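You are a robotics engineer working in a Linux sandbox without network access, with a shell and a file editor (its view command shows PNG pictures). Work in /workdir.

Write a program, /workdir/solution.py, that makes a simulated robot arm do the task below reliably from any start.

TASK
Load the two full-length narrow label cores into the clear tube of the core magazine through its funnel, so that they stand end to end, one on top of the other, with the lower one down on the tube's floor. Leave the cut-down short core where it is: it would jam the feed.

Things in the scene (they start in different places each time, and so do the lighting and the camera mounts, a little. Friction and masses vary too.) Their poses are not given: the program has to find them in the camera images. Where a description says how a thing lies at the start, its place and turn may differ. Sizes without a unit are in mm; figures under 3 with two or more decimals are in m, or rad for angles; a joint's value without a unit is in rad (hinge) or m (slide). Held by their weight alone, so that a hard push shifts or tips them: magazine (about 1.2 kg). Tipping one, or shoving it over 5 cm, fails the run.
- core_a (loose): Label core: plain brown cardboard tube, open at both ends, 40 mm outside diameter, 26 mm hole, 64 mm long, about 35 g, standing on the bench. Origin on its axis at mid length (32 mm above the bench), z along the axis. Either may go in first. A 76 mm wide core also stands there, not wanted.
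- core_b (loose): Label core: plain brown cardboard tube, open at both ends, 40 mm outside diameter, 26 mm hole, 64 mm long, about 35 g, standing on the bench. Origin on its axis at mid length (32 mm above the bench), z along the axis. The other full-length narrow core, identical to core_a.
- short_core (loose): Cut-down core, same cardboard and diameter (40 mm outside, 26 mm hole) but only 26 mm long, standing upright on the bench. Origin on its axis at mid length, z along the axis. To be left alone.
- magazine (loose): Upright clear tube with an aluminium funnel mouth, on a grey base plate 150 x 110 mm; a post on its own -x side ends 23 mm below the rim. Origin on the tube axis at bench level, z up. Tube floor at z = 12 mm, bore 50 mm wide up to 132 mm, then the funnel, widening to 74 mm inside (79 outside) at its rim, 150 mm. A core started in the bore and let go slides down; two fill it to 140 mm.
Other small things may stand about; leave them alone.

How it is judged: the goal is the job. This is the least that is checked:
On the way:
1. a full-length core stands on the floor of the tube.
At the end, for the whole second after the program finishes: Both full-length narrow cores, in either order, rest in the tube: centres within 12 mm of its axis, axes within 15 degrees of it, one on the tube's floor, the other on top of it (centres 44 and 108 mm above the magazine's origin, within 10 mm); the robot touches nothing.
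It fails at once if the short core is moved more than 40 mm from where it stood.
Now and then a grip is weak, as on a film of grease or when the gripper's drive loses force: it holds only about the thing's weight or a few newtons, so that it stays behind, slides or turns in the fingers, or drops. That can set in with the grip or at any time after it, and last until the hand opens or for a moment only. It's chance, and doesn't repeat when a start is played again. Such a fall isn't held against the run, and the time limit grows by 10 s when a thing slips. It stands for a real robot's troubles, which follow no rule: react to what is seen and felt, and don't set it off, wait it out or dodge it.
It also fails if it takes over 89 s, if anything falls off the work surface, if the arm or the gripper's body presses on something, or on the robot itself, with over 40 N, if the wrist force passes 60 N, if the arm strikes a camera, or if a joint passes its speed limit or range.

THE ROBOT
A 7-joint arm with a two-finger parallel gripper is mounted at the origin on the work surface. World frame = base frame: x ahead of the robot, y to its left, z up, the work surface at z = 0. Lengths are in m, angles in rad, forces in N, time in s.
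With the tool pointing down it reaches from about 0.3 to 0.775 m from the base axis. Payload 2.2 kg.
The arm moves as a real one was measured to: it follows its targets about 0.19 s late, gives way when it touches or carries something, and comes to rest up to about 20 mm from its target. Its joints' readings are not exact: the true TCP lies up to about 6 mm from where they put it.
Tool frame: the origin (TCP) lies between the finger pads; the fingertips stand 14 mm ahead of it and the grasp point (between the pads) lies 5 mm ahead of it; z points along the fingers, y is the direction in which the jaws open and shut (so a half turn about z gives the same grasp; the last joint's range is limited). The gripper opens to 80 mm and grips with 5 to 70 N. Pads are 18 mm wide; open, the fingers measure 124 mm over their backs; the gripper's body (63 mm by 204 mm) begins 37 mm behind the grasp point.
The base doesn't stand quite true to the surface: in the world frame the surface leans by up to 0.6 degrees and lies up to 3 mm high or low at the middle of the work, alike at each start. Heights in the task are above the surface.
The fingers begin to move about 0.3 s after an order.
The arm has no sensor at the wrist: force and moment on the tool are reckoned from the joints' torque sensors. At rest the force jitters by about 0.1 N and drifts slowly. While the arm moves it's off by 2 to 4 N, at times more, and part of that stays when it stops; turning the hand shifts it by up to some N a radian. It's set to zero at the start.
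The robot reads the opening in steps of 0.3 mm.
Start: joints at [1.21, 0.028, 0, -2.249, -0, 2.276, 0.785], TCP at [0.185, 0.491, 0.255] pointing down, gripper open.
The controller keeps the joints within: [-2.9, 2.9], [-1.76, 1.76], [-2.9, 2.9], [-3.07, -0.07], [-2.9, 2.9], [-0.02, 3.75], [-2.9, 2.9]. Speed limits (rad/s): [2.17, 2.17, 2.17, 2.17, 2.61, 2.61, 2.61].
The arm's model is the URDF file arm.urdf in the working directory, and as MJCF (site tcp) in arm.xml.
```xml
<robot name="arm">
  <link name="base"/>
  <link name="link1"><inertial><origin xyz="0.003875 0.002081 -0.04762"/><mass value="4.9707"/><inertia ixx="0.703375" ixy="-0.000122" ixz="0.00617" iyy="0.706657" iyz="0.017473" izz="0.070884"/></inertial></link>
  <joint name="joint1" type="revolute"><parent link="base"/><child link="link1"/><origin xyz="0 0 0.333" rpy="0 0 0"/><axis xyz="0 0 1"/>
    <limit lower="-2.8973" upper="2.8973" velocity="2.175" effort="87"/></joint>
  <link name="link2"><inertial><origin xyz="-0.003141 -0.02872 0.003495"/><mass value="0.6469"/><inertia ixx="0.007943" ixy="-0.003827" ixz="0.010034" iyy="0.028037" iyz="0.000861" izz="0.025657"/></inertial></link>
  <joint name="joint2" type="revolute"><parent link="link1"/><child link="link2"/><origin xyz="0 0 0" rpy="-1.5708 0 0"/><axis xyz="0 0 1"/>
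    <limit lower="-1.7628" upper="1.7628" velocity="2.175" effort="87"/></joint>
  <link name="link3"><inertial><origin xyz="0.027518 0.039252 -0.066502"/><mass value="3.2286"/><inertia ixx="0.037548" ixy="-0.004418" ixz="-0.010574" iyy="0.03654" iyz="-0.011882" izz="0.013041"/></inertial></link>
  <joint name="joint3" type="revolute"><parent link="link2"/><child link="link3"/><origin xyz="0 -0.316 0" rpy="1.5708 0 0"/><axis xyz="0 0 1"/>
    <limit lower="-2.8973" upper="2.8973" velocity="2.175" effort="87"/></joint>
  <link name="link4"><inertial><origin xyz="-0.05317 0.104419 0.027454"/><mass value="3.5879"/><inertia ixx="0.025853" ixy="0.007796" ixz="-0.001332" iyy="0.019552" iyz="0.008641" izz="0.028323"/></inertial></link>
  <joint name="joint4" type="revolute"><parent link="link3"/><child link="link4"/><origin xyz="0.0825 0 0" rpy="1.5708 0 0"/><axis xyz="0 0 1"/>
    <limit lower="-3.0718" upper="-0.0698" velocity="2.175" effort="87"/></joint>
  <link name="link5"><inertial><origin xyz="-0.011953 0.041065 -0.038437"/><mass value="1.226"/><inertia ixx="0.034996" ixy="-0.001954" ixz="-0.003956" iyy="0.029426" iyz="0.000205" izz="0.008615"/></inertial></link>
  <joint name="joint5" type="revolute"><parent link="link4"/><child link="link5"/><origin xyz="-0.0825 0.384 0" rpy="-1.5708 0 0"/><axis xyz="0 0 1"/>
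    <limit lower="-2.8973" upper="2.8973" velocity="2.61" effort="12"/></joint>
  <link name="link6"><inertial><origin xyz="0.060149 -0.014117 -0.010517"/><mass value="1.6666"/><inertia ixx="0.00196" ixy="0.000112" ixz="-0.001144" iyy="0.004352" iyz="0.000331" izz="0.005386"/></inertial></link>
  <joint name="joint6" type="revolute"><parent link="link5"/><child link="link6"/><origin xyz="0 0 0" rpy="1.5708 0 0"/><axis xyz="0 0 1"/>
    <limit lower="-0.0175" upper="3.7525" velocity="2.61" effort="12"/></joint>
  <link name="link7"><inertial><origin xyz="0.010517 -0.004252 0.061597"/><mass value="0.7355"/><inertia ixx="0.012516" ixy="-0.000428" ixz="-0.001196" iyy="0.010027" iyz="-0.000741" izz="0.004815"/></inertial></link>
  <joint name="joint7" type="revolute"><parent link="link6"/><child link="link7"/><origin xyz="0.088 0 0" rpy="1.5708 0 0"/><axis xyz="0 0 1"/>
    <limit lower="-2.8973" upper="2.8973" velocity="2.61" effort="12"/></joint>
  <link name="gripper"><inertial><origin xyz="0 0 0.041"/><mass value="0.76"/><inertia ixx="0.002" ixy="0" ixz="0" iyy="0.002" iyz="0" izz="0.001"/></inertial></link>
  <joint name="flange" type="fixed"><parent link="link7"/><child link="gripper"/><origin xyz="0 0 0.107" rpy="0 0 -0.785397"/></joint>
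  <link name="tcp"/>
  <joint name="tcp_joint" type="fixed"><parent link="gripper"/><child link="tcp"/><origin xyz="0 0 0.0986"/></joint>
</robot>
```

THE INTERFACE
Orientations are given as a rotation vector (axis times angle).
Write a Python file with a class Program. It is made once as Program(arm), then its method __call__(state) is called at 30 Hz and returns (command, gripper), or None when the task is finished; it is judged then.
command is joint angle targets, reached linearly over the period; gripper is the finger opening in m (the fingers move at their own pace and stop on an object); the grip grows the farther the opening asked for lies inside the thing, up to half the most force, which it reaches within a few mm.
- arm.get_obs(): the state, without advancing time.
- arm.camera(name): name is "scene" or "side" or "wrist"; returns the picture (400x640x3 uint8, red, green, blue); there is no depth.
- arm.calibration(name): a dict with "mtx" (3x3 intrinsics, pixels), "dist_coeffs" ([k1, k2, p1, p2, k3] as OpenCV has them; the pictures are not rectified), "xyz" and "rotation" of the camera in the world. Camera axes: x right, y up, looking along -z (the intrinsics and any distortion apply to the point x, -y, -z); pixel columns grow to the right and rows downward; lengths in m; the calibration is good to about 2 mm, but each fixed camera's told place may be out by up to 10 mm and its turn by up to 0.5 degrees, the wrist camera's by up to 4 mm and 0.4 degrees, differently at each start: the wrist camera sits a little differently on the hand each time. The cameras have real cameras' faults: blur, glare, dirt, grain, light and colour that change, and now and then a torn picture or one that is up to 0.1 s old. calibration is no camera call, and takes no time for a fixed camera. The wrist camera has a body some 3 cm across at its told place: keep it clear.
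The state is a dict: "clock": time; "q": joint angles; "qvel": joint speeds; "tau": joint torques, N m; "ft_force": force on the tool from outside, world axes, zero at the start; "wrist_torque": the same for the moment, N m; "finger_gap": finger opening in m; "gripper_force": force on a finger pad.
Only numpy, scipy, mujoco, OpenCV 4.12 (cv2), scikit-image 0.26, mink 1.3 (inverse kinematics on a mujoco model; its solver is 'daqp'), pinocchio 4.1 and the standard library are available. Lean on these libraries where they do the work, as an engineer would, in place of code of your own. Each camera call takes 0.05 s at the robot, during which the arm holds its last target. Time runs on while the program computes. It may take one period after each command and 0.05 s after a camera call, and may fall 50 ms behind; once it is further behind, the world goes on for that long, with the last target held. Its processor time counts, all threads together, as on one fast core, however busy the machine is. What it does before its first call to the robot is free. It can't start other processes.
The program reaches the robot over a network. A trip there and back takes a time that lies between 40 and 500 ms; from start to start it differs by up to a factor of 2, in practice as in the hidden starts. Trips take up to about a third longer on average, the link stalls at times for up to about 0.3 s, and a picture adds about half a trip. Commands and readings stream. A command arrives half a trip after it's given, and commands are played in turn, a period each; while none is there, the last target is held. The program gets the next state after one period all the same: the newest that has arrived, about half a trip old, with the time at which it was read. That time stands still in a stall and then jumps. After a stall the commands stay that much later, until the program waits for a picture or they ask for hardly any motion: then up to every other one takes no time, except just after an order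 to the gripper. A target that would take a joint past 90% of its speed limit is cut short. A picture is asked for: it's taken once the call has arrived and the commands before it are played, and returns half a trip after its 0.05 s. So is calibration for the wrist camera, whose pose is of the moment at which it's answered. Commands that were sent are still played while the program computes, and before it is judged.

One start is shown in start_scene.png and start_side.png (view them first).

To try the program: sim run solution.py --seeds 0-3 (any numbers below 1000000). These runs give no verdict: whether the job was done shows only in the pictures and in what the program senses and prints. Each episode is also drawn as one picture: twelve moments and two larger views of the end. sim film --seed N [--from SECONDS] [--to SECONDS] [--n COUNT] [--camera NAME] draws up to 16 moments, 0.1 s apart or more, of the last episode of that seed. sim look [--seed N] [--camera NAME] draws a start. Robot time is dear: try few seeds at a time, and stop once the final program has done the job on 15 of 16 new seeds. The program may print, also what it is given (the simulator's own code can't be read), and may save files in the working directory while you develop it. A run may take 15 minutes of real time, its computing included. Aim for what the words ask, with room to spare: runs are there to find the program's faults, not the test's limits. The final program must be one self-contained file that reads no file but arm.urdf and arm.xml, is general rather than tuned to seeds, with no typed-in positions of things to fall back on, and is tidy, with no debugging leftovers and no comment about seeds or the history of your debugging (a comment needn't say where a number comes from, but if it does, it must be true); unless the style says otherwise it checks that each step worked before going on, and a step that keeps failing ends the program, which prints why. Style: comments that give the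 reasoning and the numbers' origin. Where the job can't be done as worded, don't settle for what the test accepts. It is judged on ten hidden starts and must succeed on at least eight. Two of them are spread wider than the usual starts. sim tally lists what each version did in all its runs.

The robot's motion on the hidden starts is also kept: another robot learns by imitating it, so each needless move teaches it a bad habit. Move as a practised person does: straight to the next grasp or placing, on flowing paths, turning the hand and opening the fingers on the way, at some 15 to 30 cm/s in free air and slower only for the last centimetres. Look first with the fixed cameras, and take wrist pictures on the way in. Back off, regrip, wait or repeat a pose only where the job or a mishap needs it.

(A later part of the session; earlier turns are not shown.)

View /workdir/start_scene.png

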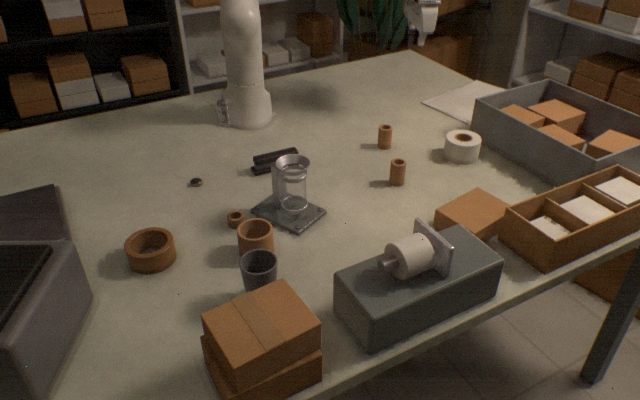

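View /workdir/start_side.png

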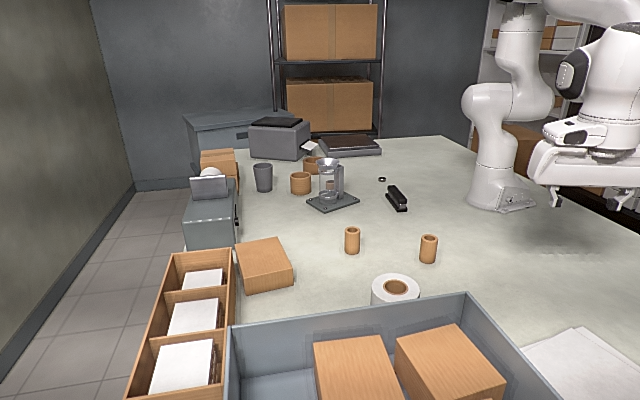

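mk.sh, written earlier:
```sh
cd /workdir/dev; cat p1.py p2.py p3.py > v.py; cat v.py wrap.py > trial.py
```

```bash
cd /workdir; cat dev/p1.py dev/p2.py
```

```bash
cd /workdir; cat dev/p3.py
```

```bash
cd /workdir; cat dev/t11.py dev/t1.py dev/mk.sh dev/wrap.py; ls dev data | head -100
```

```text
"""Load the two full-length label cores into the core magazine.

The fixed cameras give every place to a centimetre or two. One wrist picture above a core
fixes the grasp; one above the funnel shows the held core and the rim together, so that the
errors of the camera's mount and of the joint readings cancel. Lengths are in m.
"""
from collections import namedtuple
from functools import cached_property
from itertools import product

import cv2
import mink
import mujoco
import numpy as np
from scipy import ndimage, optimize, signal
from scipy.spatial.transform import Rotation

cv2.setNumThreads(1)  # all threads' time is charged, so more of them gain nothing

# Sizes from the task's description.
CORE_R, HOLE_R, CORE_LEN = 0.020, 0.013, 0.064
FLOOR_Z, BORE_R, THROAT_Z = 0.012, 0.025, 0.132
RIM_Z, RIM_R, MOUTH_R = 0.150, 0.0395, 0.037
PLATE = (0.150, 0.110)
PAD, TIP, PALM = 0.005, 0.014, -0.032  # pad centre, fingertips and body along the tool's z
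RATE, ARM_LAG = 30, 0.19
# Measured in the pictures: the plate's centre lies this far from the tube, on the post's side.
PLATE_OFFSET = 0.020

UP = np.array([0.0, 0.0, 1.0])
CELL = 0.004  # search grid on the bench: about two pixels of a fixed camera

LEVELS = np.arange(0.015, 0.16, 0.02)

Core = namedtuple("Core", "centre axis")
Peak = namedtuple("Peak", "score spot across layers")


def unit(v):
    return v / np.maximum(np.linalg.norm(v, axis=-1, keepdims=True), 1e-9)


def apart(a, b):
    """Distance as seen from above."""
    return np.linalg.norm((a - b)[..., :2], axis=-1)


def heading(angle):
    return np.array([np.cos(angle), np.sin(angle), 0.0])


def bearing(point):
    return np.arctan2(point[1], point[0])


def standing(core):
    return core.axis[2] > 0.95


def ring(radius, count):
    return radius * np.array([heading(angle) for angle in np.arange(count) * 2 * np.pi / count])


def level_axes(degrees):
    """The ways a core can lie, so many degrees apart."""
    return [heading(angle) for angle in np.radians(np.arange(0, 180, degrees))]


def grid(centre, half_sides, step):
    """Points on a level rectangle, indexed [x, y]."""
    x, y = (np.arange(-h, h + step / 2, step) for h in half_sides)
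    return centre + np.stack(np.broadcast_arrays(x[:, None], y[None], 0.0), -1)


BENCH = grid(np.array([0.48, 0.0, 0.0]), (0.40, 0.60), CELL)  # covers the reach ahead of the arm
RANGE = np.hypot(BENCH[..., 0], BENCH[..., 1])
REACHABLE = (RANGE > 0.28) & (RANGE < 0.79)


# ---------------------------------------------------------------------------- pictures

class View:
    """A picture and its camera. The columns of `axes` point right, down and ahead."""

    def __init__(self, image, calibration, eye, axes, close_up=False):
        self.mtx, self.dist = calibration["mtx"], calibration["dist_coeffs"]
        self.eye, self.axes, self.close_up = eye, axes, close_up
        # Logarithms turn changes of the light's strength and colour into mere offsets.
        self.log = np.log(cv2.GaussianBlur(image.astype(np.float32), (0, 0), 0.8) + 8)
        self.grey = self.log @ np.full(3, 1 / 3, np.float32)

    def project(self, points):
        """Pixels of world points, by OpenCV's lens model (projectPoints is too slow here)."""
        local = ((points - self.eye) @ self.axes).astype(np.float32)
        depth = np.maximum(local[..., 2], 1e-3)
        x, y = local[..., 0] / depth, local[..., 1] / depth
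        k1, k2, p1, p2, k3 = map(float, self.dist)
        r2 = np.minimum(x * x + y * y, 1.5)  # the polynomial folds back far outside the picture
        gain = 1 + r2 * (k1 + r2 * (k2 + r2 * k3))
        u = x * gain + 2 * p1 * x * y + p2 * (r2 + 2 * x * x)
        v = y * gain + 2 * p2 * x * y + p1 * (r2 + 2 * y * y)
        (fx, _, cx), (_, fy, cy) = self.mtx[:2].tolist()
        return np.stack([fx * u + cx, fy * v + cy], -1)

    def at(self, layer, points, outside=np.nan):
        return sample(layer, self.project(points), outside)

    def background(self, layer, percentile):
        """The bench's value of a layer; it drifts across a fixed camera's wide view."""
        small = cv2.resize(layer, (40, 25), interpolation=cv2.INTER_AREA)
        if self.close_up:
            return np.float32(np.percentile(small, percentile))
        small = ndimage.percentile_filter(small, percentile, size=9, mode="mirror")
        return cv2.resize(cv2.GaussianBlur(small, (0, 0), 1.0), layer.shape[::-1])

    @cached_property
    def warmth(self):
        """log(red / blue) above the bench's: near 1 on cardboard, down to 0.2 under glare."""
        ratio = cv2.GaussianBlur(self.log[..., 0] - self.log[..., 2], (0, 0), 0.7)
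        # The lower percentile takes over when a core and cartons fill most of the picture.
        return ratio - np.minimum(self.background(ratio, 35), self.background(ratio, 10) + 0.15)

    @cached_property
    def cardboard(self):
        """Soft mask, cut at half the warmth nearby so that glare doesn't shrink a core."""
        # The wrist camera overexposes the lit side of a core to a pale yellow, hence its lower cap.
        size, least, most = (41, 0.25, 0.45) if self.close_up else (13, 0.18, 0.7)
        level = cv2.dilate(cv2.blur(self.warmth, (5, 5)), np.ones((size, size)))
        return np.clip((self.warmth / np.clip(level, least, most) - 0.3) / 0.4, 0, 1)

    @cached_property
    def clutter(self):
        """Soft mask of what isn't bare bench: brown, darker than a shadow, or edged."""
        dark = np.clip((self.background(self.grey, 80) - self.grey - 0.3) / 0.25, 0, 1)
        slope = np.hypot(*np.gradient(cv2.GaussianBlur(self.grey, (0, 0), 1.0)))
        edged = cv2.morphologyEx(np.clip(slope / 0.03 - 0.7, 0, 0.6), cv2.MORPH_CLOSE, np.ones((9, 9)))
        return cv2.GaussianBlur(np.maximum.reduce([dark, edged, self.cardboard]), (0, 0), 2.0)


def sample(layer, pixels, outside=np.nan):
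    rows = pixels.reshape(-1, pixels.shape[-2], 2).astype(np.float32)
    values = [cv2.remap(layer, rows[i:i + 30000], None, cv2.INTER_LINEAR, borderValue=outside)
              for i in range(0, len(rows), 30000)]  # remap takes fewer than 2**15 rows
    return np.concatenate(values).reshape(pixels.shape[:-1])


def camera_pose(calibration):
    axes = Rotation.from_rotvec(calibration["rotation"]).as_matrix() * [1, -1, -1]
    return np.asarray(calibration["xyz"]), axes


def outline(eye, centres, axis, grow=0.0, n=6):
    """Silhouette of a core enlarged by `grow`: n points each on end, side, other end, other side."""
    radius, half = CORE_R + grow, CORE_LEN / 2 + grow
    along = ((centres - eye) @ axis)[..., None]
    away = centres - eye - along * axis
    graze = -np.arcsin(np.minimum(radius / np.linalg.norm(away, axis=-1, keepdims=True), 0.99))
    span = np.linspace(-1, 1, n) * (1 - 1 / n)

    def arc(faces_eye):
        """An end that faces the eye is bounded by its far arc, any other by its near arc."""
        middle = np.where(faces_eye, np.pi / 2, -np.pi / 2)
        return middle + span * abs(middle - graze)

    turn = np.concatenate([arc(along + half < 0), graze + 0 * span,
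                           arc(along - half > 0), np.pi - graze + 0 * span], -1)[..., None]
    long = np.r_[np.ones(n), span, -np.ones(n), span][:, None]
    away = unit(away)[..., None, :]
    return centres[..., None, :] + half * long * axis + radius * (
        np.cos(turn) * np.cross(axis, away) + np.sin(turn) * away)


def core_match(view, centres, axis, band):
    """How well (0 to 1) a core at each centre explains the cardboard in a view.

    It must be brown all round just inside its outline, which a short core isn't, and free on
    both sides at once just outside, which no part of a wider thing is.
    """
    inside = view.at(view.cardboard, outline(view.eye, centres, axis, -band), 0.5)
    free = 1 - view.at(view.cardboard, outline(view.eye, centres, axis, 1.4 * band), 0.5)
    _, left, _, right = np.split(free, 4, axis=-1)
    return inside.mean(-1) ** 3 * (0.6 * free.mean(-1) + 0.4 * (left * right).mean(-1)) ** 2


# ---------------------------------------------------------------------------- fixed cameras

def paired_peaks(views, maps, height):
    """Places at `height` that the views' score maps support, best first, as (score, place, layer).

    A map is indexed [layer, x, y]. A view's ray may miss its mark by 2 cm (10 mm of place, and
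    0.5 degrees over 1.3 m), so two peaks count as one thing if both rays pass that close to it.
    """
    peaks = []
    for view, layers in zip(views, maps):
        score = np.where(REACHABLE, layers.max(0), 0)
        cells = np.argwhere((score == cv2.dilate(score, np.ones((17, 17)))) & (score > 0.08))
        peaks.append([])
        for i, j in sorted(cells, key=lambda cell: -score[tuple(cell)])[:8]:
            spot = BENCH[i, j] + height * UP
            sight = unit(spot - view.eye)
            peaks[-1].append(Peak(score[i, j], spot, np.eye(3) - np.outer(sight, sight), layers[:, i, j]))
    groups = [(peak,) for peak in peaks[0] + peaks[1]] + list(product(*peaks))
    options = []
    for group in groups:
        weights = [peak.score * peak.across[:2, :2] for peak in group]
        pull = sum(weight @ peak.spot[:2] for weight, peak in zip(weights, group))
        place = np.r_[np.linalg.solve(sum(weights), pull), height]
        miss = max(np.linalg.norm(peak.across @ (place - peak.spot)) for peak in group) / 0.022
        if miss < 1:
            options.append((sum(peak.score for peak in group) * (1 - 0.2 * miss ** 2), place, group))
    found, used = [], set()
    for score, place, group in sorted(options, key=lambda option: -option[0]):
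        if used.isdisjoint(map(id, group)) and all(apart(place, other) > 0.04 for _, other, _ in found):
            used.update(map(id, group))
            found.append((float(score), place, sum(peak.layers for peak in group).argmax()))
    return found


def hole_match(view, centres):
    """How clearly (0 to 1) a standing core at each centre shows a dark hole in its top."""
    top = centres + CORE_LEN / 2 * UP
    wall = np.sort(view.at(view.grey, top[:, None] + ring((CORE_R + HOLE_R) / 2, 8), 0.0), -1)[:, 2]
    return np.clip((wall - view.at(view.grey, top[:, None], 0.0)[:, 0]) / 0.12, 0, 1)


def find_cores(views, lying):
    """Likely cores, best first, as (score, Core); standing ones, and lying ones if asked."""
    found = []
    for height, axes in [(CORE_LEN / 2, [UP]), (CORE_R, level_axes(20))][:1 + lying]:
        centres, maps = BENCH + height * UP, []
        for view in views:
            brown = REACHABLE & (view.at(cv2.blur(view.cardboard, (9, 9)), centres, 0.0) > 0.45)
            brown &= view.at(cv2.blur(view.cardboard, (31, 31)), centres, 0.0) < 0.9  # not a box
            score = np.zeros((len(axes),) + brown.shape, np.float32)
            if brown.any():
                score[:, brown] = [core_match(view, centres[brown], axis, 0.005) for axis in axes]
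                if axes[0] is UP:
                    score[0, brown] *= 0.5 + 0.5 * hole_match(view, centres[brown])
            maps.append(score)
        found += [(score, Core(place, axes[k])) for score, place, k in paired_peaks(views, maps, height)]
    return sorted(found, key=lambda item: -item[0])


def level_edges(view, height):
    """Gradient of the picture redrawn on a level plane, with strong edges all counting alike."""
    pixels = view.project(BENCH + height * UP)
    dx, dy = np.nan_to_num(np.gradient(cv2.GaussianBlur(sample(view.grey, pixels), (0, 0), 0.8)))
    return (dx + 1j * dy) / (np.hypot(dx, dy) + 0.03)


def find_magazine(views):
    """(score, origin) of the magazine: a dark plate on the bench with a ring 150 mm above it."""
    x, y, _ = grid(0.0, (0.096, 0.096), CELL).astype(np.float32).transpose(2, 0, 1)
    spot = x + 1j * y
    circle = np.exp(-((abs(spot) - RIM_R) / CELL) ** 2)
    circle = circle / circle.sum() * np.exp(2j * np.angle(spot))  # doubled angles: either contrast will do
    maps = []
    for view in views:
        edge = level_edges(view, RIM_Z) ** 2
        rim = cv2.filter2D(edge.real, -1, circle.real) + cv2.filter2D(edge.imag, -1, circle.imag)
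        brown = view.at(cv2.dilate(view.cardboard, np.ones((3, 3))), BENCH + FLOOR_Z / 2 * UP, 0.0)
        edge = level_edges(view, FLOOR_Z / 2) * (1 - brown)
        # Summing the divergence over the plate sums the outward gradient along its border.
        spread = np.gradient(edge.real, axis=0) + np.gradient(edge.imag, axis=1)
        plate = np.zeros_like(rim)
        for angle in np.radians(np.arange(0, 180, 10)):
            local = spot * np.exp(-1j * angle)
            depth = np.minimum(PLATE[0] / 2 - abs(local.real), PLATE[1] / 2 - abs(local.imag))
            shape = np.clip(depth / CELL + 1, 0, 1).astype(np.float32)
            border = cv2.filter2D(spread, -1, shape) * CELL / (2 * sum(PLATE))
            shift = np.round(heading(angle)[:2] * PLATE_OFFSET / CELL).astype(int)
            plate = np.maximum.reduce([plate, np.roll(border, shift, (0, 1)), np.roll(border, -shift, (0, 1))])
        maps.append(2 * np.sqrt(plate * np.maximum(rim, 0)).astype(np.float32)[None])
    return paired_peaks(views, maps, RIM_Z / 2)


def height_map(views):
    """Occupancy (0 to 1) by [level, x, y]: where both views show something, all the way down."""
    seen = [np.minimum(*(view.at(view.clutter, BENCH + z * UP, 1.0) for view in views)) for z in LEVELS]
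    return np.minimum.accumulate(seen)


# ---------------------------------------------------------------------------- wrist camera

def fit_curves(view, curves, strength, spread, searches):
    """Find the small parameters for which curves(parameters), [curve, point, xyz], lie on edges.

    Each round seeks, up to so many pixels across the curves, the peak of strength(pixels),
    which is 1 for a barely visible edge. `spread` is each parameter's prior uncertainty.
    Returns the parameters and the share of the visible points that came to lie on an edge.
    """
    scaled = np.zeros(len(spread))
    for search in searches:
        pixels = view.project(curves(scaled * spread)).astype(float)
        normal = unit(np.gradient(pixels, axis=1))[..., ::-1] * [1, -1]
        normal *= np.sign(np.sum(normal * (pixels - pixels.mean((0, 1))), -1, keepdims=True))
        steps = np.arange(-search, search + 0.1, 0.5)
        profile = strength(pixels[:, :, None] + steps[:, None] * normal[:, :, None])
        seen = np.isfinite(profile[..., len(steps) // 2]).ravel()
        profile = np.nan_to_num(profile).reshape(len(seen), -1) * (1 - 0.5 * (steps / search) ** 2)
        shift, weight = steps[profile.argmax(1)], np.clip(profile.max(1) - 1, 0, 1) * seen
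        slopes = np.transpose([np.sum((view.project(curves((scaled + nudge) * spread)) - pixels) * normal, -1).ravel()
                               for nudge in 0.1 * np.eye(len(spread))]) / 0.1
        # Neighbouring points err together, so the prior is weighted as four pixels a spread.
        system = np.vstack([weight[:, None] * slopes, 4 * np.eye(len(spread))])
        target = np.r_[weight * shift, -4 * scaled]
        step = optimize.least_squares(lambda x: system @ x - target, 0 * scaled, lambda x: system.copy(),
                                      loss="soft_l1", f_scale=1.5, ftol=1e-3).x
        scaled = scaled + step
    on_edge = (abs(slopes @ step - shift) < 3) & (weight > 0.3)
    return scaled * spread, on_edge.sum() / max(seen.sum(), len(seen) / 3)


def fit_core(view, core, lean):
    """(share of outline found, Core) refined on the silhouette; the axis may be `lean` rad off."""
    tips = np.linalg.svd(core.axis[None])[2][1:]  # the two directions in which the axis can lean
    brown = np.tanh(view.warmth / 0.35)  # saturated, so that shading inside the core is no edge

    def posed(values):
        return Core(core.centre + values[:3], unit(core.axis + values[3:] @ tips))

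    values, share = fit_curves(view, lambda values: outline(view.eye, *posed(values), n=16).reshape(4, -1, 3),
                               lambda pixels: -np.gradient(sample(brown, pixels), 0.5, axis=-1) / 0.02,
                               np.array([0.005, 0.005, 0.005, lean, lean]), (16, 8, 5))
    return share, posed(values)


def best_core(view, centres, axes):
    """(score, Core) of the best match; centres(axis) gives the places to try for each axis."""
    best = 0.0, None
    for axis in axes:
        places = centres(axis).reshape(1, -1, 3)
        places = places[view.at(view.cardboard, places, 1.0) > 0.5]
        if len(places):
            scores = core_match(view, places, axis, 0.003)
            if scores.max() > best[0]:
                best = scores.max(), Core(places[scores.argmax()], axis)
    return best


def see_core(view, place, reach, lying, magazine):
    """A full-length core, standing or else lying, within `reach` of a place on the bench, or None."""
    height, axes, lean = (CORE_R, level_axes(15), 0.1) if lying else (CORE_LEN / 2, [UP], 0.005)
    # A lying core may have come to rest on the magazine's plate.
    centres = np.array([grid(np.r_[place[:2], height + lift], (reach, reach), 0.003)
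                        for lift in (0, FLOOR_Z)[:1 + lying]])
    centres = centres[(view.at(view.cardboard, centres, 0.0) > 0.5) & (apart(centres, magazine) > 0.04)]
    centres = centres[::1 + len(centres) // 2500]  # a large box in view mustn't take seconds
    if not len(centres):
        return None
    score, core = best_core(view, lambda axis: centres, axes)
    if score < 0.3:
        return None
    share, core = fit_core(view, core, lean)
    return core if share > 0.55 and abs(core.centre[2] - height) < 0.02 else None


def see_held_core(view, pads, hand, expected):
    """The core between the pads, its axis toward its free end, or None.

    It can only have slid along its axis or across the pads, or turned about the jaws' axis.
    """
    jaws = hand[:, 1]

    def centres(axis):
        slides = grid(np.array([0.025, 0, 0]), (0.021, 0.009), 0.003)
        slides = np.array([slides + aside * UP for aside in (-0.003, 0, 0.003)])
        return pads + slides @ np.array([axis, np.cross(jaws, axis), jaws])

    _, core = best_core(view, centres, [expected])
    share, core = fit_core(view, core, 0.01) if core else (0.0, None)
    if share < 0.75:  # the silhouette tells the lean only to some degrees: trust the grasp unless it fails
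        axes = [np.cos(turn) * hand[:, 2] + np.sin(turn) * hand[:, 0] for turn in np.radians(np.arange(-32, 65, 8))]
        _, turned = best_core(view, centres, axes)
        other, turned = fit_core(view, turned, 0.06) if turned else (0.0, None)
        if other > 0.75 and turned.axis @ expected < np.cos(0.12) and abs(turned.axis @ jaws) < 0.12:
            share, core = other, turned
    return core if share > 0.5 else None


def see_funnel(view, guess, reach):
    """The magazine's origin from the three circles of its funnel, within `reach` of a guess, or None."""
    circles = np.array([ring(radius, 72) + z * UP for radius, z in
                        ((RIM_R, RIM_Z), (MOUTH_R, RIM_Z), (BORE_R, THROAT_Z))])
    hidden = cv2.dilate(view.cardboard, np.ones((9, 9))) > 0.5
    grey = np.where(hidden, np.nan, view.grey)
    dy, dx = np.gradient(cv2.GaussianBlur(view.grey, (0, 0), 1.5))
    gain = ~hidden / (np.hypot(dx, dy) + 0.01)
    # Candidates are 5 pixels apart across the line of sight; along it, coarser steps will do.
    sight = guess + RIM_Z * UP - view.eye
    frame = np.linalg.svd(sight[None])[2][::-1]
    sheet = grid(0.0, (reach, reach), 5 * np.linalg.norm(sight) / view.mtx[0, 0])
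    offsets = np.array([sheet + along * UP for along in np.arange(-reach, reach + 0.001, 0.005)]) @ frame
    origins = guess + offsets[(abs(offsets[..., 2]) < 0.008) & (apart(offsets, 0.0) < reach)]
    pixels = view.project(origins[:, None, None] + circles[:, ::2])
    tangent = unit(np.gradient(view.project(guess + circles[:, ::2]), axis=1))
    across = sample(dx * gain, pixels, 0.0) * tangent[..., 1] - sample(dy * gain, pixels, 0.0) * tangent[..., 0]
    score = (across ** 2).mean((1, 2))
    start = origins[score.argmax()]
    shift, share = fit_curves(view, lambda shift: start + shift + circles,
                              lambda pixels: abs(np.gradient(sample(grey, pixels), 0.5, axis=-1)) / 0.008,
                              np.full(3, 0.005), (4, 3))
    # The rim is a narrow bead with several edges, which tells its distance only to some 3 mm:
    # no better than the guess does. So split the difference, along the line of sight.
    origin = start + shift + frame[2] * frame[2, 2] * (guess - start - shift)[2] / 2
    return origin if score.max() > 0.1 and share > 0.7 else None


def see_stack(view, magazine):
    """How many cores (1 or 2) stand in the tube, by the height of the top one's end; else 0.

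    That end is a brown ring around a darker hole. The camera looks in at a slant, so the two
    heights lie far apart in the picture, and the funnel hides a part of the lower ring.
    """
    scores = []
    for count in (1, 2):
        tops = np.array([grid(magazine + (FLOOR_Z + count * CORE_LEN + dz) * UP, (0.008, 0.008), 0.001)
                         for dz in (-0.005, 0, 0.005)]).reshape(-1, 1, 3)
        wall, hole = tops + ring(HOLE_R + 0.002, 24), tops + ring(HOLE_R - 0.002, 24)
        darker = np.clip((view.at(view.grey, wall, 0.0) - view.at(view.grey, hole, 9.0)) / 0.15, 0, 1)
        brown = view.at(view.cardboard, wall)
        climb = np.maximum((magazine[2] + THROAT_Z - wall[..., 2:]) / (view.eye - wall)[..., 2:], 0)
        shown = np.isfinite(brown) & (apart(wall + climb * (view.eye - wall), magazine) < BORE_R)
        scores.append(np.max(np.where(shown, darker * brown, 0).sum(-1) / np.maximum(shown.sum(-1), 10)))
    return 2 if scores[1] > 0.7 else int(scores[0] > 0.6 and scores[1] < 0.4)


def see_perched_core(view, magazine):
    """A core that lies or leans in the funnel instead of standing in the bore, or None."""
    axes = [np.cos(slope) * side + np.sin(slope) * UP for slope in np.radians([0, 20, 40, 60]) for side in ring(1.0, 18)]
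    centres = np.array([grid(magazine + z * UP, (0.016, 0.016), 0.004) for z in (0.155, 0.165)])
    score, core = best_core(view, lambda axis: centres, axes)
    share, core = fit_core(view, core, 0.15) if score > 0.25 else (0.0, None)
    return core if share > 0.55 else None
```

```text


# ---------------------------------------------------------------------------- hand and arm

# A hand pose is [x, y, z, yaw, tilt]. The jaws' axis is always level; yaw is the heading of the
# camera's side, and a positive tilt swings the fingers toward that side.
# Finger openings are given beyond the width that is gripped.
OPEN, SHUT = 0.030, -0.010  # 15 mm of play a side; 10 mm inside the core gives the full grip
LOOSE = 0.010  # frees the core while the fingers are still narrower than the funnel's mouth
FREE_SPEED, NEAR_SPEED, TURN_SPEED = 0.28, 0.08, 1.3
JOINT_SPEED = 1.6  # rad/s, three quarters of the lowest limit
TURNS = (-1.9, 3.5)  # yaw from the arm's plane that keeps joint 7 some 0.2 rad inside its range
GRIP_DEPTH = 0.010  # pad centre from the core's end: whole pads on it, 45 mm left to insert
LOOK_Z = 0.180  # fingertips above the funnel's height, and a core 5 cm off still in the picture
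CROSS_Z = 0.205  # the empty hand passes the funnel with 4 cm to spare for rounded corners
HOVER = 0.032  # held core's end over the rim: clear even if it slides out all 19 mm
CONTACT = 9.0  # N; the force estimate wanders by some 4 N in free motion
FIRM = 12.0  # N on a pad; a sound grip reads 35 N, a failing drive a few

# The arm acts as a spring at each joint plus one at the tool, held back by dry friction and a
# slight sag. These figures were fitted to recordings of its targets and joint readings.
JOINT_SPRING = np.array([68.0, 36.0, 105.0, 22.5, 36.0, 36.0, 10.7])  # N m/rad
TOOL_SPRING = np.repeat([330.0, 14.7], 3)  # N/m, N m/rad
FRICTION = np.array([0.78, 1.15, 0.86, 0.84, 0.59, 1.11, 0.47])  # N m
TORQUE_BIAS = np.array([0.14, -0.74, 0.08, -0.07, -0.04, -0.17, 0.09])  # N m
SAG = 2.0  # N, downward at the tool


def hand_axes(yaw, tilt):
    return Rotation.from_euler("ZXY", [yaw, np.pi, tilt]).as_matrix()


def hand_points():
    """Points on the fingers, the body, the wrist and the camera, in the tool frame."""
    fingers = [(x, side * (CORE_R + OPEN / 2 + y), z) for x in (-0.009, 0.009) for side in (-1, 1)
               for y, z in ((0, TIP), (0.010, TIP), (0.016, 0), (0.022, -0.015))]
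    body = [(x, y, z) for x in (-0.032, 0, 0.032) for y in np.linspace(-0.102, 0.102, 13)
            for z in (PALM, PALM - 0.03, PALM - 0.06)]
    wrist = [point - back * UP for point in ring(0.06, 12) for back in (0.13, 0.17, 0.21, 0.25)]
    camera = [(0.077 + x, y, -0.079 + z) for x, y, z in product((-0.015, 0.015), repeat=3)]  # as calibrated
    return np.array(fingers + body + wrist + camera)


HAND = hand_points()


class Kinematics:
    def __init__(self):
        model = mujoco.MjModel.from_xml_path("arm.xml")
        model.jnt_range[3, 1] = -0.47  # the elbow is straight here; beyond, it would bend backward
        self.model = mink.Configuration(model)
        self.reach = mink.FrameTask("tcp", "site", 1.0, 0.5, lm_damping=1e-2)
        # The spare freedom goes to keeping the elbow up (joint 3 at zero).
        self.elbow = mink.PostureTask(model, [0, 0, 0.02, 0, 0, 0, 0])
        self.elbow.set_target(np.zeros(7))
        self.limits = [mink.ConfigurationLimit(model, min_distance_from_limits=0.12)]

    def forward(self, joints):
        self.model.update(joints)
        frame = self.model.get_transform_frame_to_world("tcp", "site")
        return frame.translation(), frame.rotation().as_matrix()

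    def inverse(self, pose, joints):
        """Joints for a pose that is near the one which `joints` gives."""
        turn = mink.SO3.from_matrix(hand_axes(*pose[3:]))
        self.reach.set_target(mink.SE3.from_rotation_and_translation(turn, pose[:3]))
        self.model.update(joints)
        for _ in range(2):
            step = mink.solve_ik(self.model, [self.reach, self.elbow], 1.0, "daqp", 1e-4, limits=self.limits)
            self.model.integrate_inplace(step, 1.0)
        return self.model.q.copy()

    def can_follow(self, poses, joints):
        """Whether the arm gets through these poses, starting at the first.

        A hand tilted outward can straighten the wrist, which then flips over (joint 5) or throws
        the elbow out (joint 3), and may not find its way back. Such ways are refused.
        """
        for start, end in zip(poses, poses[1:]):
            steps = int(np.linalg.norm((end - start) / [0.02, 0.02, 0.02, 0.15, 0.1])) + 3
            for pose in np.linspace(start, end, steps)[1:]:
                joints = self.inverse(pose, joints)
                if abs(joints[2]) > 0.4 or abs(joints[4]) > 1.6 or abs(joints[5] - np.pi) < 0.04:
                    return False
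            place, axes = self.forward(joints)
            if np.linalg.norm(place - end[:3]) > 0.002 or abs(axes - hand_axes(*end[3:])).max() > 0.02:
                return False
        return True

    def command(self, joints, sliding):
        """The target that brings the arm to `joints`, given which way (-1 to 1) each is sliding.

        Without it friction leaves the hand up to 1 cm off, twice the core's play in the bore.
        Three quarters of the friction is made up for; the arm's momentum does the rest.
        """
        axes = self.forward(joints)[1]
        jacobian = np.kron(np.eye(2), axes) @ self.model.get_frame_jacobian("tcp", "site")
        spring = np.diag(JOINT_SPRING) + jacobian.T * TOOL_SPRING @ jacobian
        return joints + np.linalg.solve(spring, 0.75 * FRICTION * sliding + TORQUE_BIAS + SAG * jacobian[2])


def smooth_path(start, legs):
    """Poses, one a period, along straight (pose, speed) legs; averaging rounds corners and ends."""
    poses, times = [start], [0.0]
    for pose, speed in legs:
        change = pose - poses[-1]
        turn = np.linalg.norm(change[3:])
        times.append(times[-1] + max(np.linalg.norm(change[:3]) / speed, turn / TURN_SPEED, 1e-3))
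        poses.append(pose)
    window = signal.windows.hann(18)[1:-1]
    clock = np.arange(2 - len(window), times[-1] * RATE + len(window)) / RATE
    return np.stack([np.convolve(np.interp(clock, times, values), window / window.sum(), "valid")
                     for values in np.transpose(poses)], -1)


def at_height(pose, z):
    return np.r_[pose[:2], z, pose[3:]]


def wrist_turn(pose):
    return pose[3] - bearing(pose)


def tilted_grasp(centre, free, yaw, tilt):
    """The hand pose on the near end of a fallen core whose other end points along `free`."""
    pads = centre - (CORE_LEN / 2 - GRIP_DEPTH - 0.003) * free  # 3 mm more for the pads' slant
    return np.r_[pads - PAD * hand_axes(yaw, tilt)[:, 2], yaw, tilt]


def grasps(core, turn):
    """Ways to grip a core, as (hand pose, drawback); `turn` is the present wrist turn."""
    if standing(core):
        pads = core.centre + (CORE_LEN / 2 - GRIP_DEPTH) * core.axis
        options = [(np.r_[pads + PAD * UP, bearing(pads) + turn + 0.1 * step, 0.0], 0.0) for step in range(-60, 61)]
    else:
        # A fallen core has to be turned up on end. Tilting the hand by about 45 degrees here and
        # the other way at the funnel keeps its body off the bench and off the rim. Where there is
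        # no room for that, an upright hand can lift it out, at the cost of a second grasp.
        centre = np.r_[core.centre[:2], max(core.centre[2], CORE_R) + 0.002]  # fingertips 9 mm up
        options = []
        for free in (core.axis, -core.axis):
            slope = np.arcsin(-free[2])
            if slope > -0.2:  # of a leaning core, only the upper end is gripped
                options += [(tilted_grasp(centre, free, bearing(free), max(tilt - slope, 0.0)), 0.8 - tilt)
                            for tilt in (0.8, 0.6)]
            if abs(slope) < 0.2:
                options += [(np.r_[centre + PAD * UP, bearing(free) + skew, 0.0], 1.0 + abs(skew))
                            for skew in (0, -0.3, 0.3)]
                # By its two ends, with the pads on the wall above the hole.
                options.append((np.r_[centre + (PAD + 0.010) * UP, bearing(free) + np.pi / 2, 0.0], 1.2))
        options = [(pose + [0, 0, 0, lap * 2 * np.pi, 0], drawback) for pose, drawback in options for lap in (-1, 0, 1)]
    return [(pose, drawback) for pose, drawback in options if TURNS[0] <= wrist_turn(pose) <= TURNS[1]]


def release_pose(held, magazine, yaw):
    """The hand pose that has the held core (in the tool frame) upright and deepest in the bore.

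    Returned with the height of the core's lower end above the TCP, which is negative.
    """
    tilt = np.clip(-np.arctan2(held.axis[0], held.axis[2]), -1.15, 0.7)  # more brings the wrist too low
    axes = hand_axes(yaw, tilt)
    end, points = axes @ (held.centre + CORE_LEN / 2 * held.axis), HAND @ axes.T
    lowest = points[apart(points, end) < RIM_R + 0.015, 2].min()
    # 10 mm over the rim: 4 for the wrist camera's mounting, the rest for the fit and the arm.
    return np.r_[(magazine - end)[:2], magazine[2] + RIM_Z + 0.010 - lowest, yaw, tilt], end[2]


# ---------------------------------------------------------------------------- the program

class Failure(Exception):
    """A step that can't be made to work."""


class Unreachable(Failure):
    """No hand pose for a step is both clear of the magazine and within the arm's range."""


class Program:
    """Its steps are generators that yield once a period, having set the joints and the opening."""

    def __init__(self, arm):
        self.arm, self.kinematics = arm, Kinematics()
        self.width, self.opening = 2 * CORE_R, OPEN
        self.sliding, self.force = np.zeros(7), np.zeros(3)
        self.loaded = 0
        self.queue = []  # cores to fetch, as far as their places are known
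        self.perched = None  # a core seen caught in the funnel
        self.empty = []  # places where the wrist camera found no core
        self.blocked = []  # grasp poses on the way to which the hand met something
        self.steps = self.task()

    def __call__(self, state):
        self.state = state
        self.force = (self.force + state["ft_force"]) / 2  # smoothed, so that a mere tap doesn't count
        try:
            next(self.steps)
        except StopIteration:
            return None
        except Failure as reason:
            print(f"Stopped with {self.loaded} of 2 cores loaded: {reason}")
            return None
        return self.kinematics.command(self.joints, self.sliding), min(self.width + self.opening, 0.080)

    # ---- sensing

    def hand(self):
        return self.kinematics.forward(self.state["q"])

    def holding(self):
        """The fingers are stopped by a core; the pads press up to 2 mm into it."""
        return abs(self.state["finger_gap"] - self.width) < 0.0035

    def untouched(self):
        """A test for move(): no force has come up since now."""
        before = self.force
        return lambda: np.linalg.norm(self.force - before) < CONTACT

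    def fixed_views(self):
        calibrations = {name: self.arm.calibration(name) for name in ("scene", "side")}
        return [View(self.arm.camera(name), lens, *camera_pose(lens)) for name, lens in calibrations.items()]

    def wrist_view(self):
        image = self.arm.camera("wrist")
        self.state = self.arm.get_obs()  # as old as the picture: both have come half a trip
        place, axes = self.hand()
        return View(image, self.lens, place + axes @ self.mount[0], axes @ self.mount[1], close_up=True)

    def look(self):
        """A wrist picture, once the lagging arm has arrived."""
        yield from self.wait(ARM_LAG)
        return self.wrist_view()

    # ---- motion

    def send(self, joints):
        # Friction swings round within 1 mrad of a reversal, and stays as it was when a joint stops.
        self.sliding = np.clip(self.sliding + (joints - self.joints) / 0.001, -1, 1)
        self.joints = joints
        yield

    def wait(self, seconds, until=lambda: False):
        """Hold still; returns whether until() came true in time."""
        for _ in range(round(seconds * RATE)):
            if until():
                return True
            yield from self.send(self.joints)
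        return until()

    def move(self, legs, fine=lambda: True, shut=False):
        """Follow the legs for as long as fine() holds; returns whether the end was reached.

        With `shut` the fingers get their order 0.2 s early: they need 0.6 s to reach the core.
        """
        path = smooth_path(self.pose, legs)
        for index, pose in enumerate(path):
            if not fine():
                return False
            if self.opening == LOOSE and apart(pose[:3], self.magazine) > 0.03:
                self.opening = OPEN  # on the way to the next core
            if shut and len(path) - index <= 0.2 * RATE:
                self.opening = SHUT
            self.pose, joints = pose, self.kinematics.inverse(pose, self.joints)
            periods = int(abs(joints - self.joints).max() * RATE / JOINT_SPEED) + 1
            for step in np.linspace(self.joints, joints, periods + 1)[1:]:
                yield from self.send(step)
        return True

    def travel(self, goal, rise_to, cross_at, fine=lambda: True):
        """Straight up to `rise_to`, then to `goal`, no lower than `cross_at` near the magazine.

        A crossing ends by curving downward. The hand is then at rest sideways for the picture
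        that follows, which may be 0.1 s older than the joint readings.
        """
        start = at_height(self.pose, max(self.pose[2], rise_to))
        top = at_height(goal, goal[2] + 0.018 * (apart(goal[:3], start[:3]) > 0.04))
        line = np.linspace(start, top, 31)
        close = line[apart(line[:, :3], self.magazine) < 0.11]
        over = [at_height(pose, max(pose[2], cross_at)) for pose in (*close[:1], *close[-1:])]
        legs = [(pose, FREE_SPEED) for pose in (start, *over, top)] + [(goal, 0.12)]
        return (yield from self.move(legs, fine))

    def let_go(self):
        self.opening = max(self.opening, LOOSE)
        if not (yield from self.wait(3.0, lambda: self.state["finger_gap"] > self.width + 0.008)):
            raise Failure("the fingers don't open")

    # ---- planning

    def crowding(self, poses, spared):
        """For each hand pose, how deep it gets among things other than the one at `spared`; 0 is clear."""
        points = np.array([pose[:3] + HAND @ hand_axes(*pose[3:]).T for pose in poses])
        others = ndimage.gaussian_filter(self.occupied * (apart(BENCH, spared) > 0.045), (0, 2, 2))
        level = (points[..., 2] - 0.008 - LEVELS[0]) / (LEVELS[1] - LEVELS[0])  # 8 mm of headroom
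        cell = np.moveaxis((points - BENCH[0, 0])[..., :2] / CELL, -1, 0)
        touch = ndimage.map_coordinates(others, [level, *cell], order=1, mode="nearest") * (level < len(LEVELS))
        # The clear magazine hardly shows in that map; its post reaches some 6 cm from the axis.
        below_rim = points[..., 2] < self.magazine[2] + RIM_Z + 0.003
        magazine = np.clip((0.09 - apart(points, self.magazine)) / 0.03, 0, None) * below_rim
        cost = touch.max(1) + 5 * touch.mean(1) + 2 * magazine.max(1) ** 2
< truncated lines 300-307 >
...poses[index], via_z), poses[index]]
            if self.kinematics.can_follow(way, self.joints):
                return poses[index]
        raise Unreachable(f"the hand can't get to {what}")

    def choose_grasp(self, core, via_z):
        poses, drawbacks = zip(*grasps(core, wrist_turn(self.pose)))
        tried = [sum(apart(pose[:3], other[:3]) < 0.03 and hand_axes(*pose[3:])[:, 0] @ hand_axes(*other[3:])[:, 0] > 0.97
                     for other in self.blocked) for pose in poses]
        return self.choose(poses, self.crowding(poses, core.centre) + 3 * np.array(tried) + drawbacks, via_z, "a core")

    def choose_yaw(self, held):
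        """The yaw at the funnel. Only a tilted hand has reason to change its wrist turn."""
        turns = wrist_turn(self.pose) + np.arange(-30, 31) * 0.2
        poses = [release_pose(held, self.magazine, bearing(self.magazine) + turn)[0]
                 for turn in turns if TURNS[0] - 0.1 <= turn <= TURNS[1] + 0.1]
        return self.choose(poses, self.crowding(poses, self.magazine), RIM_Z + HOVER + CORE_LEN, "the funnel")[3]

    # ---- finding the cores

    def survey(self):
        """Take in the scene before the first move, and queue the two likeliest cores."""
        self.first_views = self.fixed_views()
        self.lens = self.arm.calibration("wrist")
        (place, axes), (eye, eye_axes) = self.hand(), camera_pose(self.lens)
        self.mount = (eye - place) @ axes, axes.T @ eye_axes
        self.joints = np.array(self.state["q"])
        self.pose = np.r_[place, bearing(axes[:, 0]), 0.0]
        self.occupied = height_map(self.first_views)
        # The magazine scores 1.3 to 2, look-alikes up to 1.25; the wrist camera has the last word.
        self.look_alikes = [spot * [1, 1, 0] for score, spot, _ in find_magazine(self.first_views) if score > 0.7]
        if not self.look_alikes:
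            raise Failure("the magazine is nowhere to be seen")
        self.magazine, self.confirmed = self.look_alikes.pop(0), False
        found = [(score, core) for score, core in find_cores(self.first_views, lying=False)
                 if apart(core.centre, self.magazine) > 0.06][:2]
        # Shortest route first, but a doubtful core last: look-alikes score below 0.4.
        found.sort(key=lambda item: (item[0] < 0.4, apart(item[1].centre, place) - apart(item[1].centre, self.magazine)))
        self.queue = [core for _, core in found]

    def find_stray(self):
        """Look with the fixed cameras for a core that is neither queued nor loaded, or return None."""
        views = self.fixed_views()
        tube = self.magazine + np.array([ring(RIM_R, 12) + z * UP for z in (FLOOR_Z, RIM_Z)])
        for view in views:
            cv2.fillConvexPoly(view.cardboard, cv2.convexHull(view.project(tube).reshape(-1, 2).astype(np.int32)), 0)
        options = []
        for score, core in find_cores(views, lying=True):
            # Cardboard where there was none at the start is what marks a fallen core.
            new = max(view.at(view.cardboard - first.cardboard, outline(view.eye, *core, grow=-0.008), 0.0).clip(0).mean()
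                      for view, first in zip(views, self.first_views))
            ruled_out = [other.centre for other in self.queue] + [self.magazine] + (self.empty if new < 0.3 else [])
            if all(apart(core.centre, place) > 0.04 for place in ruled_out):
                options.append((score * (0.5 + 2 * new), core))
        score, core = max(options, key=lambda option: option[0], default=(0.0, None))
        return core if score > 0.4 else None

    def sweep(self):
        """Search the bench from above for a core that neither fixed camera sees."""
        for angle in sorted(np.radians([-36, 0, 36]), reverse=bearing(self.pose) > 0):
            place = 0.56 * heading(angle)  # from 0.45 m up the picture spans half a metre
            yield from self.travel(np.r_[place + 0.07 * heading(angle) + 0.42 * UP, angle, 0.0], CROSS_Z, CROSS_Z)
            view = yield from self.look()
            for lying in (False, True):
                core = see_core(view, place, 0.3, lying, self.magazine)
                if core:
                    return core
        raise Failure("no other full-length core is to be seen")

    def next_core(self):
        """Bring the hand over the next core; returns it as the wrist camera sees it, or None."""
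        if self.perched:
            return self.perched
        guess = self.queue.pop(0) if self.queue else self.find_stray() or (yield from self.sweep())
        try:
            yaw = self.choose_grasp(guess, LOOK_Z)[3]
        except Unreachable:  # the guess may be wrong, so it is still worth a look
            yaw = wrist_turn(self.pose) + bearing(guess.centre)
        yield from self.travel(np.r_[guess.centre[:2], LOOK_Z, yaw, 0.0], LOOK_Z, CROSS_Z)
        fallen = not standing(guess)
        for _ in range(2):  # a picture may be torn
            view = yield from self.look()
            for reach, lying in product((0.05, 0.12), (fallen, not fallen)):
                core = see_core(view, guess.centre, reach, lying, self.magazine)
                if core:
                    self.queue = [other for other in self.queue if apart(other.centre, core.centre) > 0.035]
                    return core
        self.empty.append(guess.centre)
        return None

    # ---- loading them

    def grip(self, core):
        """Go down on a core that the wrist camera has seen. Returns it in the tool frame, or None."""
        grasp = self.choose_grasp(core, self.pose[2])
        by_ends = abs(core.axis @ hand_axes(*grasp[3:])[:, 1]) > 0.8
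        self.width, self.opening = CORE_LEN if by_ends else 2 * CORE_R, OPEN
        # For a fallen core the hand comes low among the other things, so it feels its way longer.
        slow = 0.012 if standing(core) else 0.06
        legs = [(at_height(grasp, grasp[2] + 0.06), 0.22), (at_height(grasp, grasp[2] + slow), 0.18), (grasp, NEAR_SPEED)]
        if np.linalg.norm((grasp - self.pose)[3:]) > 0.3 or apart(grasp[:3], self.pose[:3]) > 0.05:
            legs.insert(0, (at_height(grasp, self.pose[2]), FREE_SPEED))  # a wide swing is made up high
        if ((yield from self.move(legs, self.untouched(), shut=True))
                and (yield from self.wait(1.2, lambda: self.hand()[0][2] < grasp[2] + 0.006))):
            for _ in range(2):
                self.opening = SHUT
                yield from self.wait(2.5, lambda: self.state["finger_gap"] < self.width + 0.002)
                firm = yield from self.wait(0.6, lambda: self.state["gripper_force"] > FIRM)
                if not self.holding():
                    break
                if firm:
                    place, axes = self.hand()
                    axis = core.axis @ axes
                    centre = (core.centre - place) @ axes * [1, 0, 1]  # the jaws have centred it
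                    return Core(centre, axis if axis[0] + axis[2] > 0 else -axis)
                print("The grip feels weak; gripping again.")
                yield from self.let_go()
        else:
            self.blocked.append(grasp)
        print("The grasp failed; looking again.")
        yield from self.let_go()
        return None

    def insert(self, held):
        """Carry the held core to the funnel, start it in the bore and let go.

        Returns False if it left the fingers on the way.
        """
        yaw, unseen, nudge = self.choose_yaw(held), 0, np.zeros(3)
        for _ in range(6):
            release, end = release_pose(held, self.magazine, yaw)
            cross_at = self.magazine[2] + RIM_Z + HOVER - end
            tilted = abs(release[4]) > 0.5  # the camera then needs to be lower to see the funnel
            # Rising until its end is 12 cm up takes the core over the other things on the bench.
            if not (yield from self.travel(at_height(release, cross_at - 0.018 * tilted), 0.12 - end, cross_at, self.holding)):
                return False
            view = yield from self.look()
            if not self.holding():
                return False
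            place, axes = self.hand()
            core = see_held_core(view, place + PAD * axes[:, 2], axes, axes @ held.axis)
            funnel = see_funnel(view, self.magazine, 0.06 if unseen else 0.025 if self.confirmed else 0.04)
            if core:
                held = Core((core.centre - place) @ axes, core.axis @ axes)
            if funnel is not None:
                self.magazine, self.confirmed = funnel, True
            if funnel is None or core is None:
                # After a second poor picture, go by what is known: the funnel forgives 17 mm.
                unseen += 1
                if unseen < 2:
                    continue
                if not self.confirmed and not tilted:
                    if not self.look_alikes:
                        raise Failure("the funnel isn't where the fixed cameras saw it")
                    self.magazine, unseen = self.look_alikes.pop(0), 0
                    continue
            release, end = release_pose(held, self.magazine + nudge, yaw)
            free = self.force
            if abs(release[4] - self.pose[4]) > 0.2:  # it has turned in the fingers: right it up here
                yaw = self.choose_yaw(held)
            elif (yield from self.lower(release, end)):
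                yield from self.let_go()
                return True
            else:  # the funnel's slope pushes toward the bore: aim up to 5 mm further that way
                push = (self.force - free) * [1, 1, 0]
                nudge += 0.005 * push / max(np.linalg.norm(push), 4.0)
            if not self.holding():
                return False
        raise Failure("the core can't be started in the bore")

    def lower(self, release, end):
        """Line the held core up over the rim and lower it; returns whether it is in the bore."""
        untouched, base = self.untouched(), self.magazine[2]
        legs = [(at_height(release, base + RIM_Z + 0.008 - end), 0.12), (release, NEAR_SPEED)]
        if not (yield from self.move(legs, lambda: untouched() and self.holding())):
            return False
        # Having come this far down without force, its end can be nowhere else.
        deep = max(base + THROAT_Z - 0.002 - end, release[2] + 0.004)
        return (yield from self.wait(1.5, lambda: self.hand()[0][2] < deep or not untouched())) and untouched()

    def lay_down(self, held):
        """Put a core held crosswise on clear bench, turned so that the tilted hand can take it."""
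        taken = ndimage.maximum_filter(self.occupied[0], round(0.12 / CELL))  # within 6 cm
        room = (abs(RANGE - 0.5) < 0.12) & (BENCH[..., 0] > 0.3) & (apart(BENCH, self.magazine) > 0.17)
        spots = [(BENCH[i, j] + CORE_R * UP, taken[i, j]) for i, j in 10 * np.argwhere(room[::10, ::10])]
        later, cost = [], []
        for (spot, clutter), turn in product(spots, (-1.4, 1.7, 2.6)):
            later.append(tilted_grasp(spot, heading(bearing(spot) + turn), bearing(spot) + turn, 0.8))
            cost.append(3 * clutter + 2 * apart(spot, self.pose[:3]))
        grasp = self.choose(later, 3 * self.crowding(later, self.magazine) + cost, LOOK_Z, "a place to regrip")
        core = Core(np.r_[grasp[:2], CORE_R] + CORE_R * heading(grasp[3]), heading(grasp[3]))
        yaws = grasp[3] + np.arctan2(held.axis[1], held.axis[0]) + np.pi * np.arange(-2, 3)  # either way round
        poses = [np.r_[core.centre + (held.centre[2] + 0.003) * UP, yaw, 0.0] for yaw in yaws]
        pose = self.choose(poses, self.crowding(poses, self.magazine), LOOK_Z, "a place to regrip")
        if (yield from self.travel(at_height(pose, 0.13), LOOK_Z, CROSS_Z, self.holding)):
            yield from self.move([(at_height(pose, pose[2] + 0.02), 0.18), (pose, NEAR_SPEED)], self.untouched())
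        if self.holding():
            self.queue.insert(0, core)
        yield from self.let_go()

    def inspect(self):
        """Look into the funnel from above: count the cores in the tube, or note one caught on top."""
        yaw = wrist_turn(self.pose) + bearing(self.magazine)
        yield from self.travel(np.r_[self.magazine + 0.245 * UP, yaw, 0.0], 0.22, 0.22)
        for _ in range(2):
            view = yield from self.look()
            funnel = see_funnel(view, self.magazine, 0.04)
            if funnel is not None:
                self.magazine, self.confirmed = funnel, True
            count = see_stack(view, self.magazine)
            self.perched = see_perched_core(view, self.magazine) if count <= self.loaded else None
            if count > self.loaded or self.perched:
                self.loaded = max(count, self.loaded)
                return

    def trace(self, fell_near_funnel):
        """Find out what became of a core that left the hand and wasn't seen to arrive in the tube."""
        before = self.loaded
        if fell_near_funnel:
            yield from self.inspect()
            if self.loaded > before or self.perched:
                return
        stray = self.find_stray()
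        if stray:
            # A standing core within the hand's length of it would be in the way: that one goes first.
            crowded = any(apart(other.centre, stray.centre) < 0.16 for other in self.queue)
            self.queue.insert(len(self.queue) if crowded else 0, stray)
        elif not fell_near_funnel:
            yield from self.inspect()

    def load(self, core):
        held = yield from self.grip(core)
        if held is None:
            if self.perched:
                yield from self.inspect()
            else:
                self.queue.insert(0, core)
            return
        self.perched = None
        self.occupied *= apart(BENCH, core.centre) > 0.045
        if held.axis[2] < 0.3:
            yield from self.lay_down(held)
            return
        if (yield from self.insert(held)):
            # The first core shows from where it was let go; the second only from higher up.
            if self.loaded == 0 and see_stack(self.wrist_view(), self.magazine) == 1:
                self.loaded = 1
            else:
                yield from self.trace(fell_near_funnel=True)
            return
        print("The core slipped from the fingers; looking for it.")
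        lost_at = self.hand()[0]
        yield from self.let_go()
        if apart(lost_at, core.centre) < 0.03 and lost_at[2] < 0.14:  # it stayed behind, or fell only a little
            self.queue.insert(0, core)
        else:
            yield from self.trace(fell_near_funnel=apart(lost_at, self.magazine) < 0.08)

    def task(self):
        self.survey()
        for _ in range(9):  # two loads and seven mishaps; more wouldn't fit in the time allowed
            core = yield from self.next_core()
            if core:
                yield from self.load(core)
            if self.loaded == 2:
                return
        raise Failure("too many attempts failed")
```

```text
from util import *
import v as vv; from v import *
ims=[]
for key,k,M in (('407108',3,[.6865,.021,.002]),('407108',4,[.6872,.0207,.0025]),('469634',3,[.566,-.095,-.002])):
    r=pickle.load(open(f'../data/run_{key}.pkl','rb')); p=r['pics'][k]; t,R=fk(p[2]['q']); v=View(p[1],r['cal']['wrist'],t+R@r['mount'][0],R@r['mount'][1],True); a=p[1].copy()
    f=vv.fit_core
    def g(view,core,lean):
        o=f(view,core,lean); print(core,o)
        for c,cl in ((core,(255,0,0)),(o[1],(0,255,0))):
            for u in v.project(outline(v.eye,*c,n=16)): cv2.circle(a,tuple(u.astype(int).tolist()),2,cl,-1)
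        return o
    vv.fit_core=g; print(see_perched_core(v,np.array(M))); vv.fit_core=f
    ims.append(np.vstack([a,np.repeat((v.cardboard*255).astype(np.uint8)[...,None],3,2)]))
cv2.imwrite('../pics/a.png',np.hstack(ims)[...,::-1])
from util import *
from p1 import *
import time
C=caps()
ims=[];hs=[]
for n,d in enumerate(C):
    t=time.time()
    V=[View(d[c],d[c+'_cal'],*camera_pose(d[c+'_cal'])) for c in ('scene','side')]
    o=find_cores(V,False); t1=time.time()
    M=find_magazine(V); t2=time.time()
    print(n,' '.join('M[%.2f %.3f %.3f]'%(s,*p[:2]) for s,p,_ in M[:2]),' '.join('[%.2f %.3f %.3f]'%(s,*c.centre[:2]) for s,c in o[:4]),'%.2f %.2f'%(t1-t,t2-t1))
    im=d['scene'].copy()
    for k,(s,c) in enumerate(o[:2]):
        for u in V[0].project(outline(V[0].eye,c.centre,c.axis)): cv2.circle(im,tuple(map(int,u)),1,(0,255,0),-1)
    for a in np.arange(0,6.3,.4): cv2.circle(im,tuple(map(int,V[0].project(M[0][1]+RIM_Z/2*UP+RIM_R*heading(a)))),1,(255,0,0),-1)
    ims.append(im[90:310,130:514])
    h=list(height_map(V)[[1,3,5]])
    h=(np.stack(h,-1)*255).astype(np.uint8).copy()
    for s,c in o[:2]: cv2.circle(h,(int((c.centre[1]+.6)/CELL),int((c.centre[0]-.08)/CELL)),14,(0,255,0),1)
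    hs.append(cv2.resize(h,(384,256)))
for nm,I in (('a',ims),('b',hs)): cv2.imwrite(f'../pics/{nm}.png',np.vstack([np.hstack(I[i:i+4]) for i in range(0,24,4)])[...,::-1])
cd /workdir/dev; cat p1.py p2.py p3.py > v.py; cat v.py wrap.py > trial.py
if [ -n "$1" ]; then (cat trial.py; sed "s/WHEN/$1/" inject.py) > drop.py; fi


import pickle as _pk, time as _tm
SAVE = False
class _Arm:
    def __init__(s, arm, rec): s.a, s.rec = arm, rec
    def get_obs(s): return s.a.get_obs()
    def calibration(s, n):
        c = s.a.calibration(n); s.rec['cal'][n] = c; return c
    def camera(s, n):
        im = s.a.camera(n); s.rec['pics'].append((n, im, s.a.get_obs(), len(s.rec['log'])))
        if SAVE: s.rec['mount'] = getattr(s.p, 'mount', None); _pk.dump(s.rec, open('data/last.pkl', 'wb'))
        return im
def _spy(name):
    f = globals()[name]
    def g(*a, **k):
        r = f(*a, **k)
        if name == 'fit_core': print('   fit_core %.2f' % r[0], r[1].centre.round(3), r[1].axis.round(2))
        elif name == 'best_core': print('   best %.2f' % r[0], end='')
        elif name == 'fit_curves':
            if len(r[0]) == 3: print('   rim share %.2f' % r[1], end='')
        elif name in ('find_cores', 'find_magazine'): print(name, [(round(x[0], 2), np.round(x[1][0] if name == 'find_cores' else x[1], 3).tolist()) for x in r[:3]])
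        else: print('  ', name, np.round(r, 4) if isinstance(r, np.ndarray) else r)
        return r
    globals()[name] = g
for _n in ('fit_core', 'best_core', 'fit_curves', 'see_funnel', 'see_stack', 'find_cores', 'find_magazine'): _spy(_n)
_Base = Program
class Program(_Base):
    def __init__(s, arm):
        s.rec = dict(cal={}, pics=[], log=[]); super().__init__(_Arm(arm, s.rec)); s.arm.p = s
    def __call__(s, st):
        t = _tm.process_time()
        try:
            out = super().__call__(st)
        except Exception:
            import traceback; print(traceback.format_exc()); out = None
        if out is None:
            key = '%06d' % (int(abs(s.rec['cal']['scene']['xyz'][0]) * 1e8) % 1000000)
            s.rec['mount'] = s.mount; pass
            _pk.dump(s.rec, open('data/run_%s.pkl' % key, 'wb')); print('key', key)
            return None
        out = s.meddle(st, out)
        s.rec['log'].append((st, out[0].copy(), out[1], s.pose.copy(), np.zeros(3), _tm.process_time() - t))
        return out
    def choose(s, *a):
        if SAVE and a[0][0][4] > .1: print([(np.round(p[3:], 1).tolist(), round(float(c), 1)) for p, c in zip(a[0], a[1])])
        r = super().choose(*a); print('t=%.1f choose' % s.state['clock'], None if r is None else r.round(3)); return r
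    def lower(s, release, end):
        r = yield from super().lower(release, end); print('t=%.1f lowered' % s.state['clock'], r, ((s.hand()[0] - release[:3]) * 1000).round(1)); return r
    def meddle(s, st, out): return out
data:
cap_093214.pkl
cap_104340.pkl
cap_123531.pkl
cap_162412.pkl
cap_223854.pkl
cap_224957.pkl
cap_301897.pkl
cap_391648.pkl
cap_407108.pkl
cap_417631.pkl
cap_447648.pkl
cap_502347.pkl
cap_527147.pkl
cap_581673.pkl
cap_591423.pkl
cap_595948.pkl
cap_609726.pkl
cap_620097.pkl
cap_656844.pkl
cap_814076.pkl
cap_844229.pkl
cap_863287.pkl
cap_937048.pkl
cap_957010.pkl
last.pkl
run_093214.pkl
run_104340.pkl
run_123531.pkl
run_162412.pkl
run_223854.pkl
run_224957.pkl
run_301897.pkl
run_391648.pkl
run_407108.pkl
run_417631.pkl
run_447648.pkl
run_469634.pkl
run_502347.pkl
run_527147.pkl
run_581673.pkl
run_591423.pkl
run_595948.pkl
run_609726.pkl
run_620097.pkl
run_656844.pkl
run_814076.pkl
run_844229.pkl
run_863287.pkl
run_937048.pkl
run_957010.pkl
survey.pkl

dev:
arm.xml
capture.py
drop.py
drop_lift.py
drop_near.py
drop_over.py
dyn.py
inject.py
mk.sh
p1.py
p2.py
p3.py
probe.py
show.py
surro.py
survey.py
t1.py
t10.py
t11.py
t2.py
t3.py
t4.py
t5.py
t6.py
t7.py
t8.py
t9.py
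trial.py
tune.py
util.py
v.py
v0.py
vis.py
wrap.py
x.npy
```

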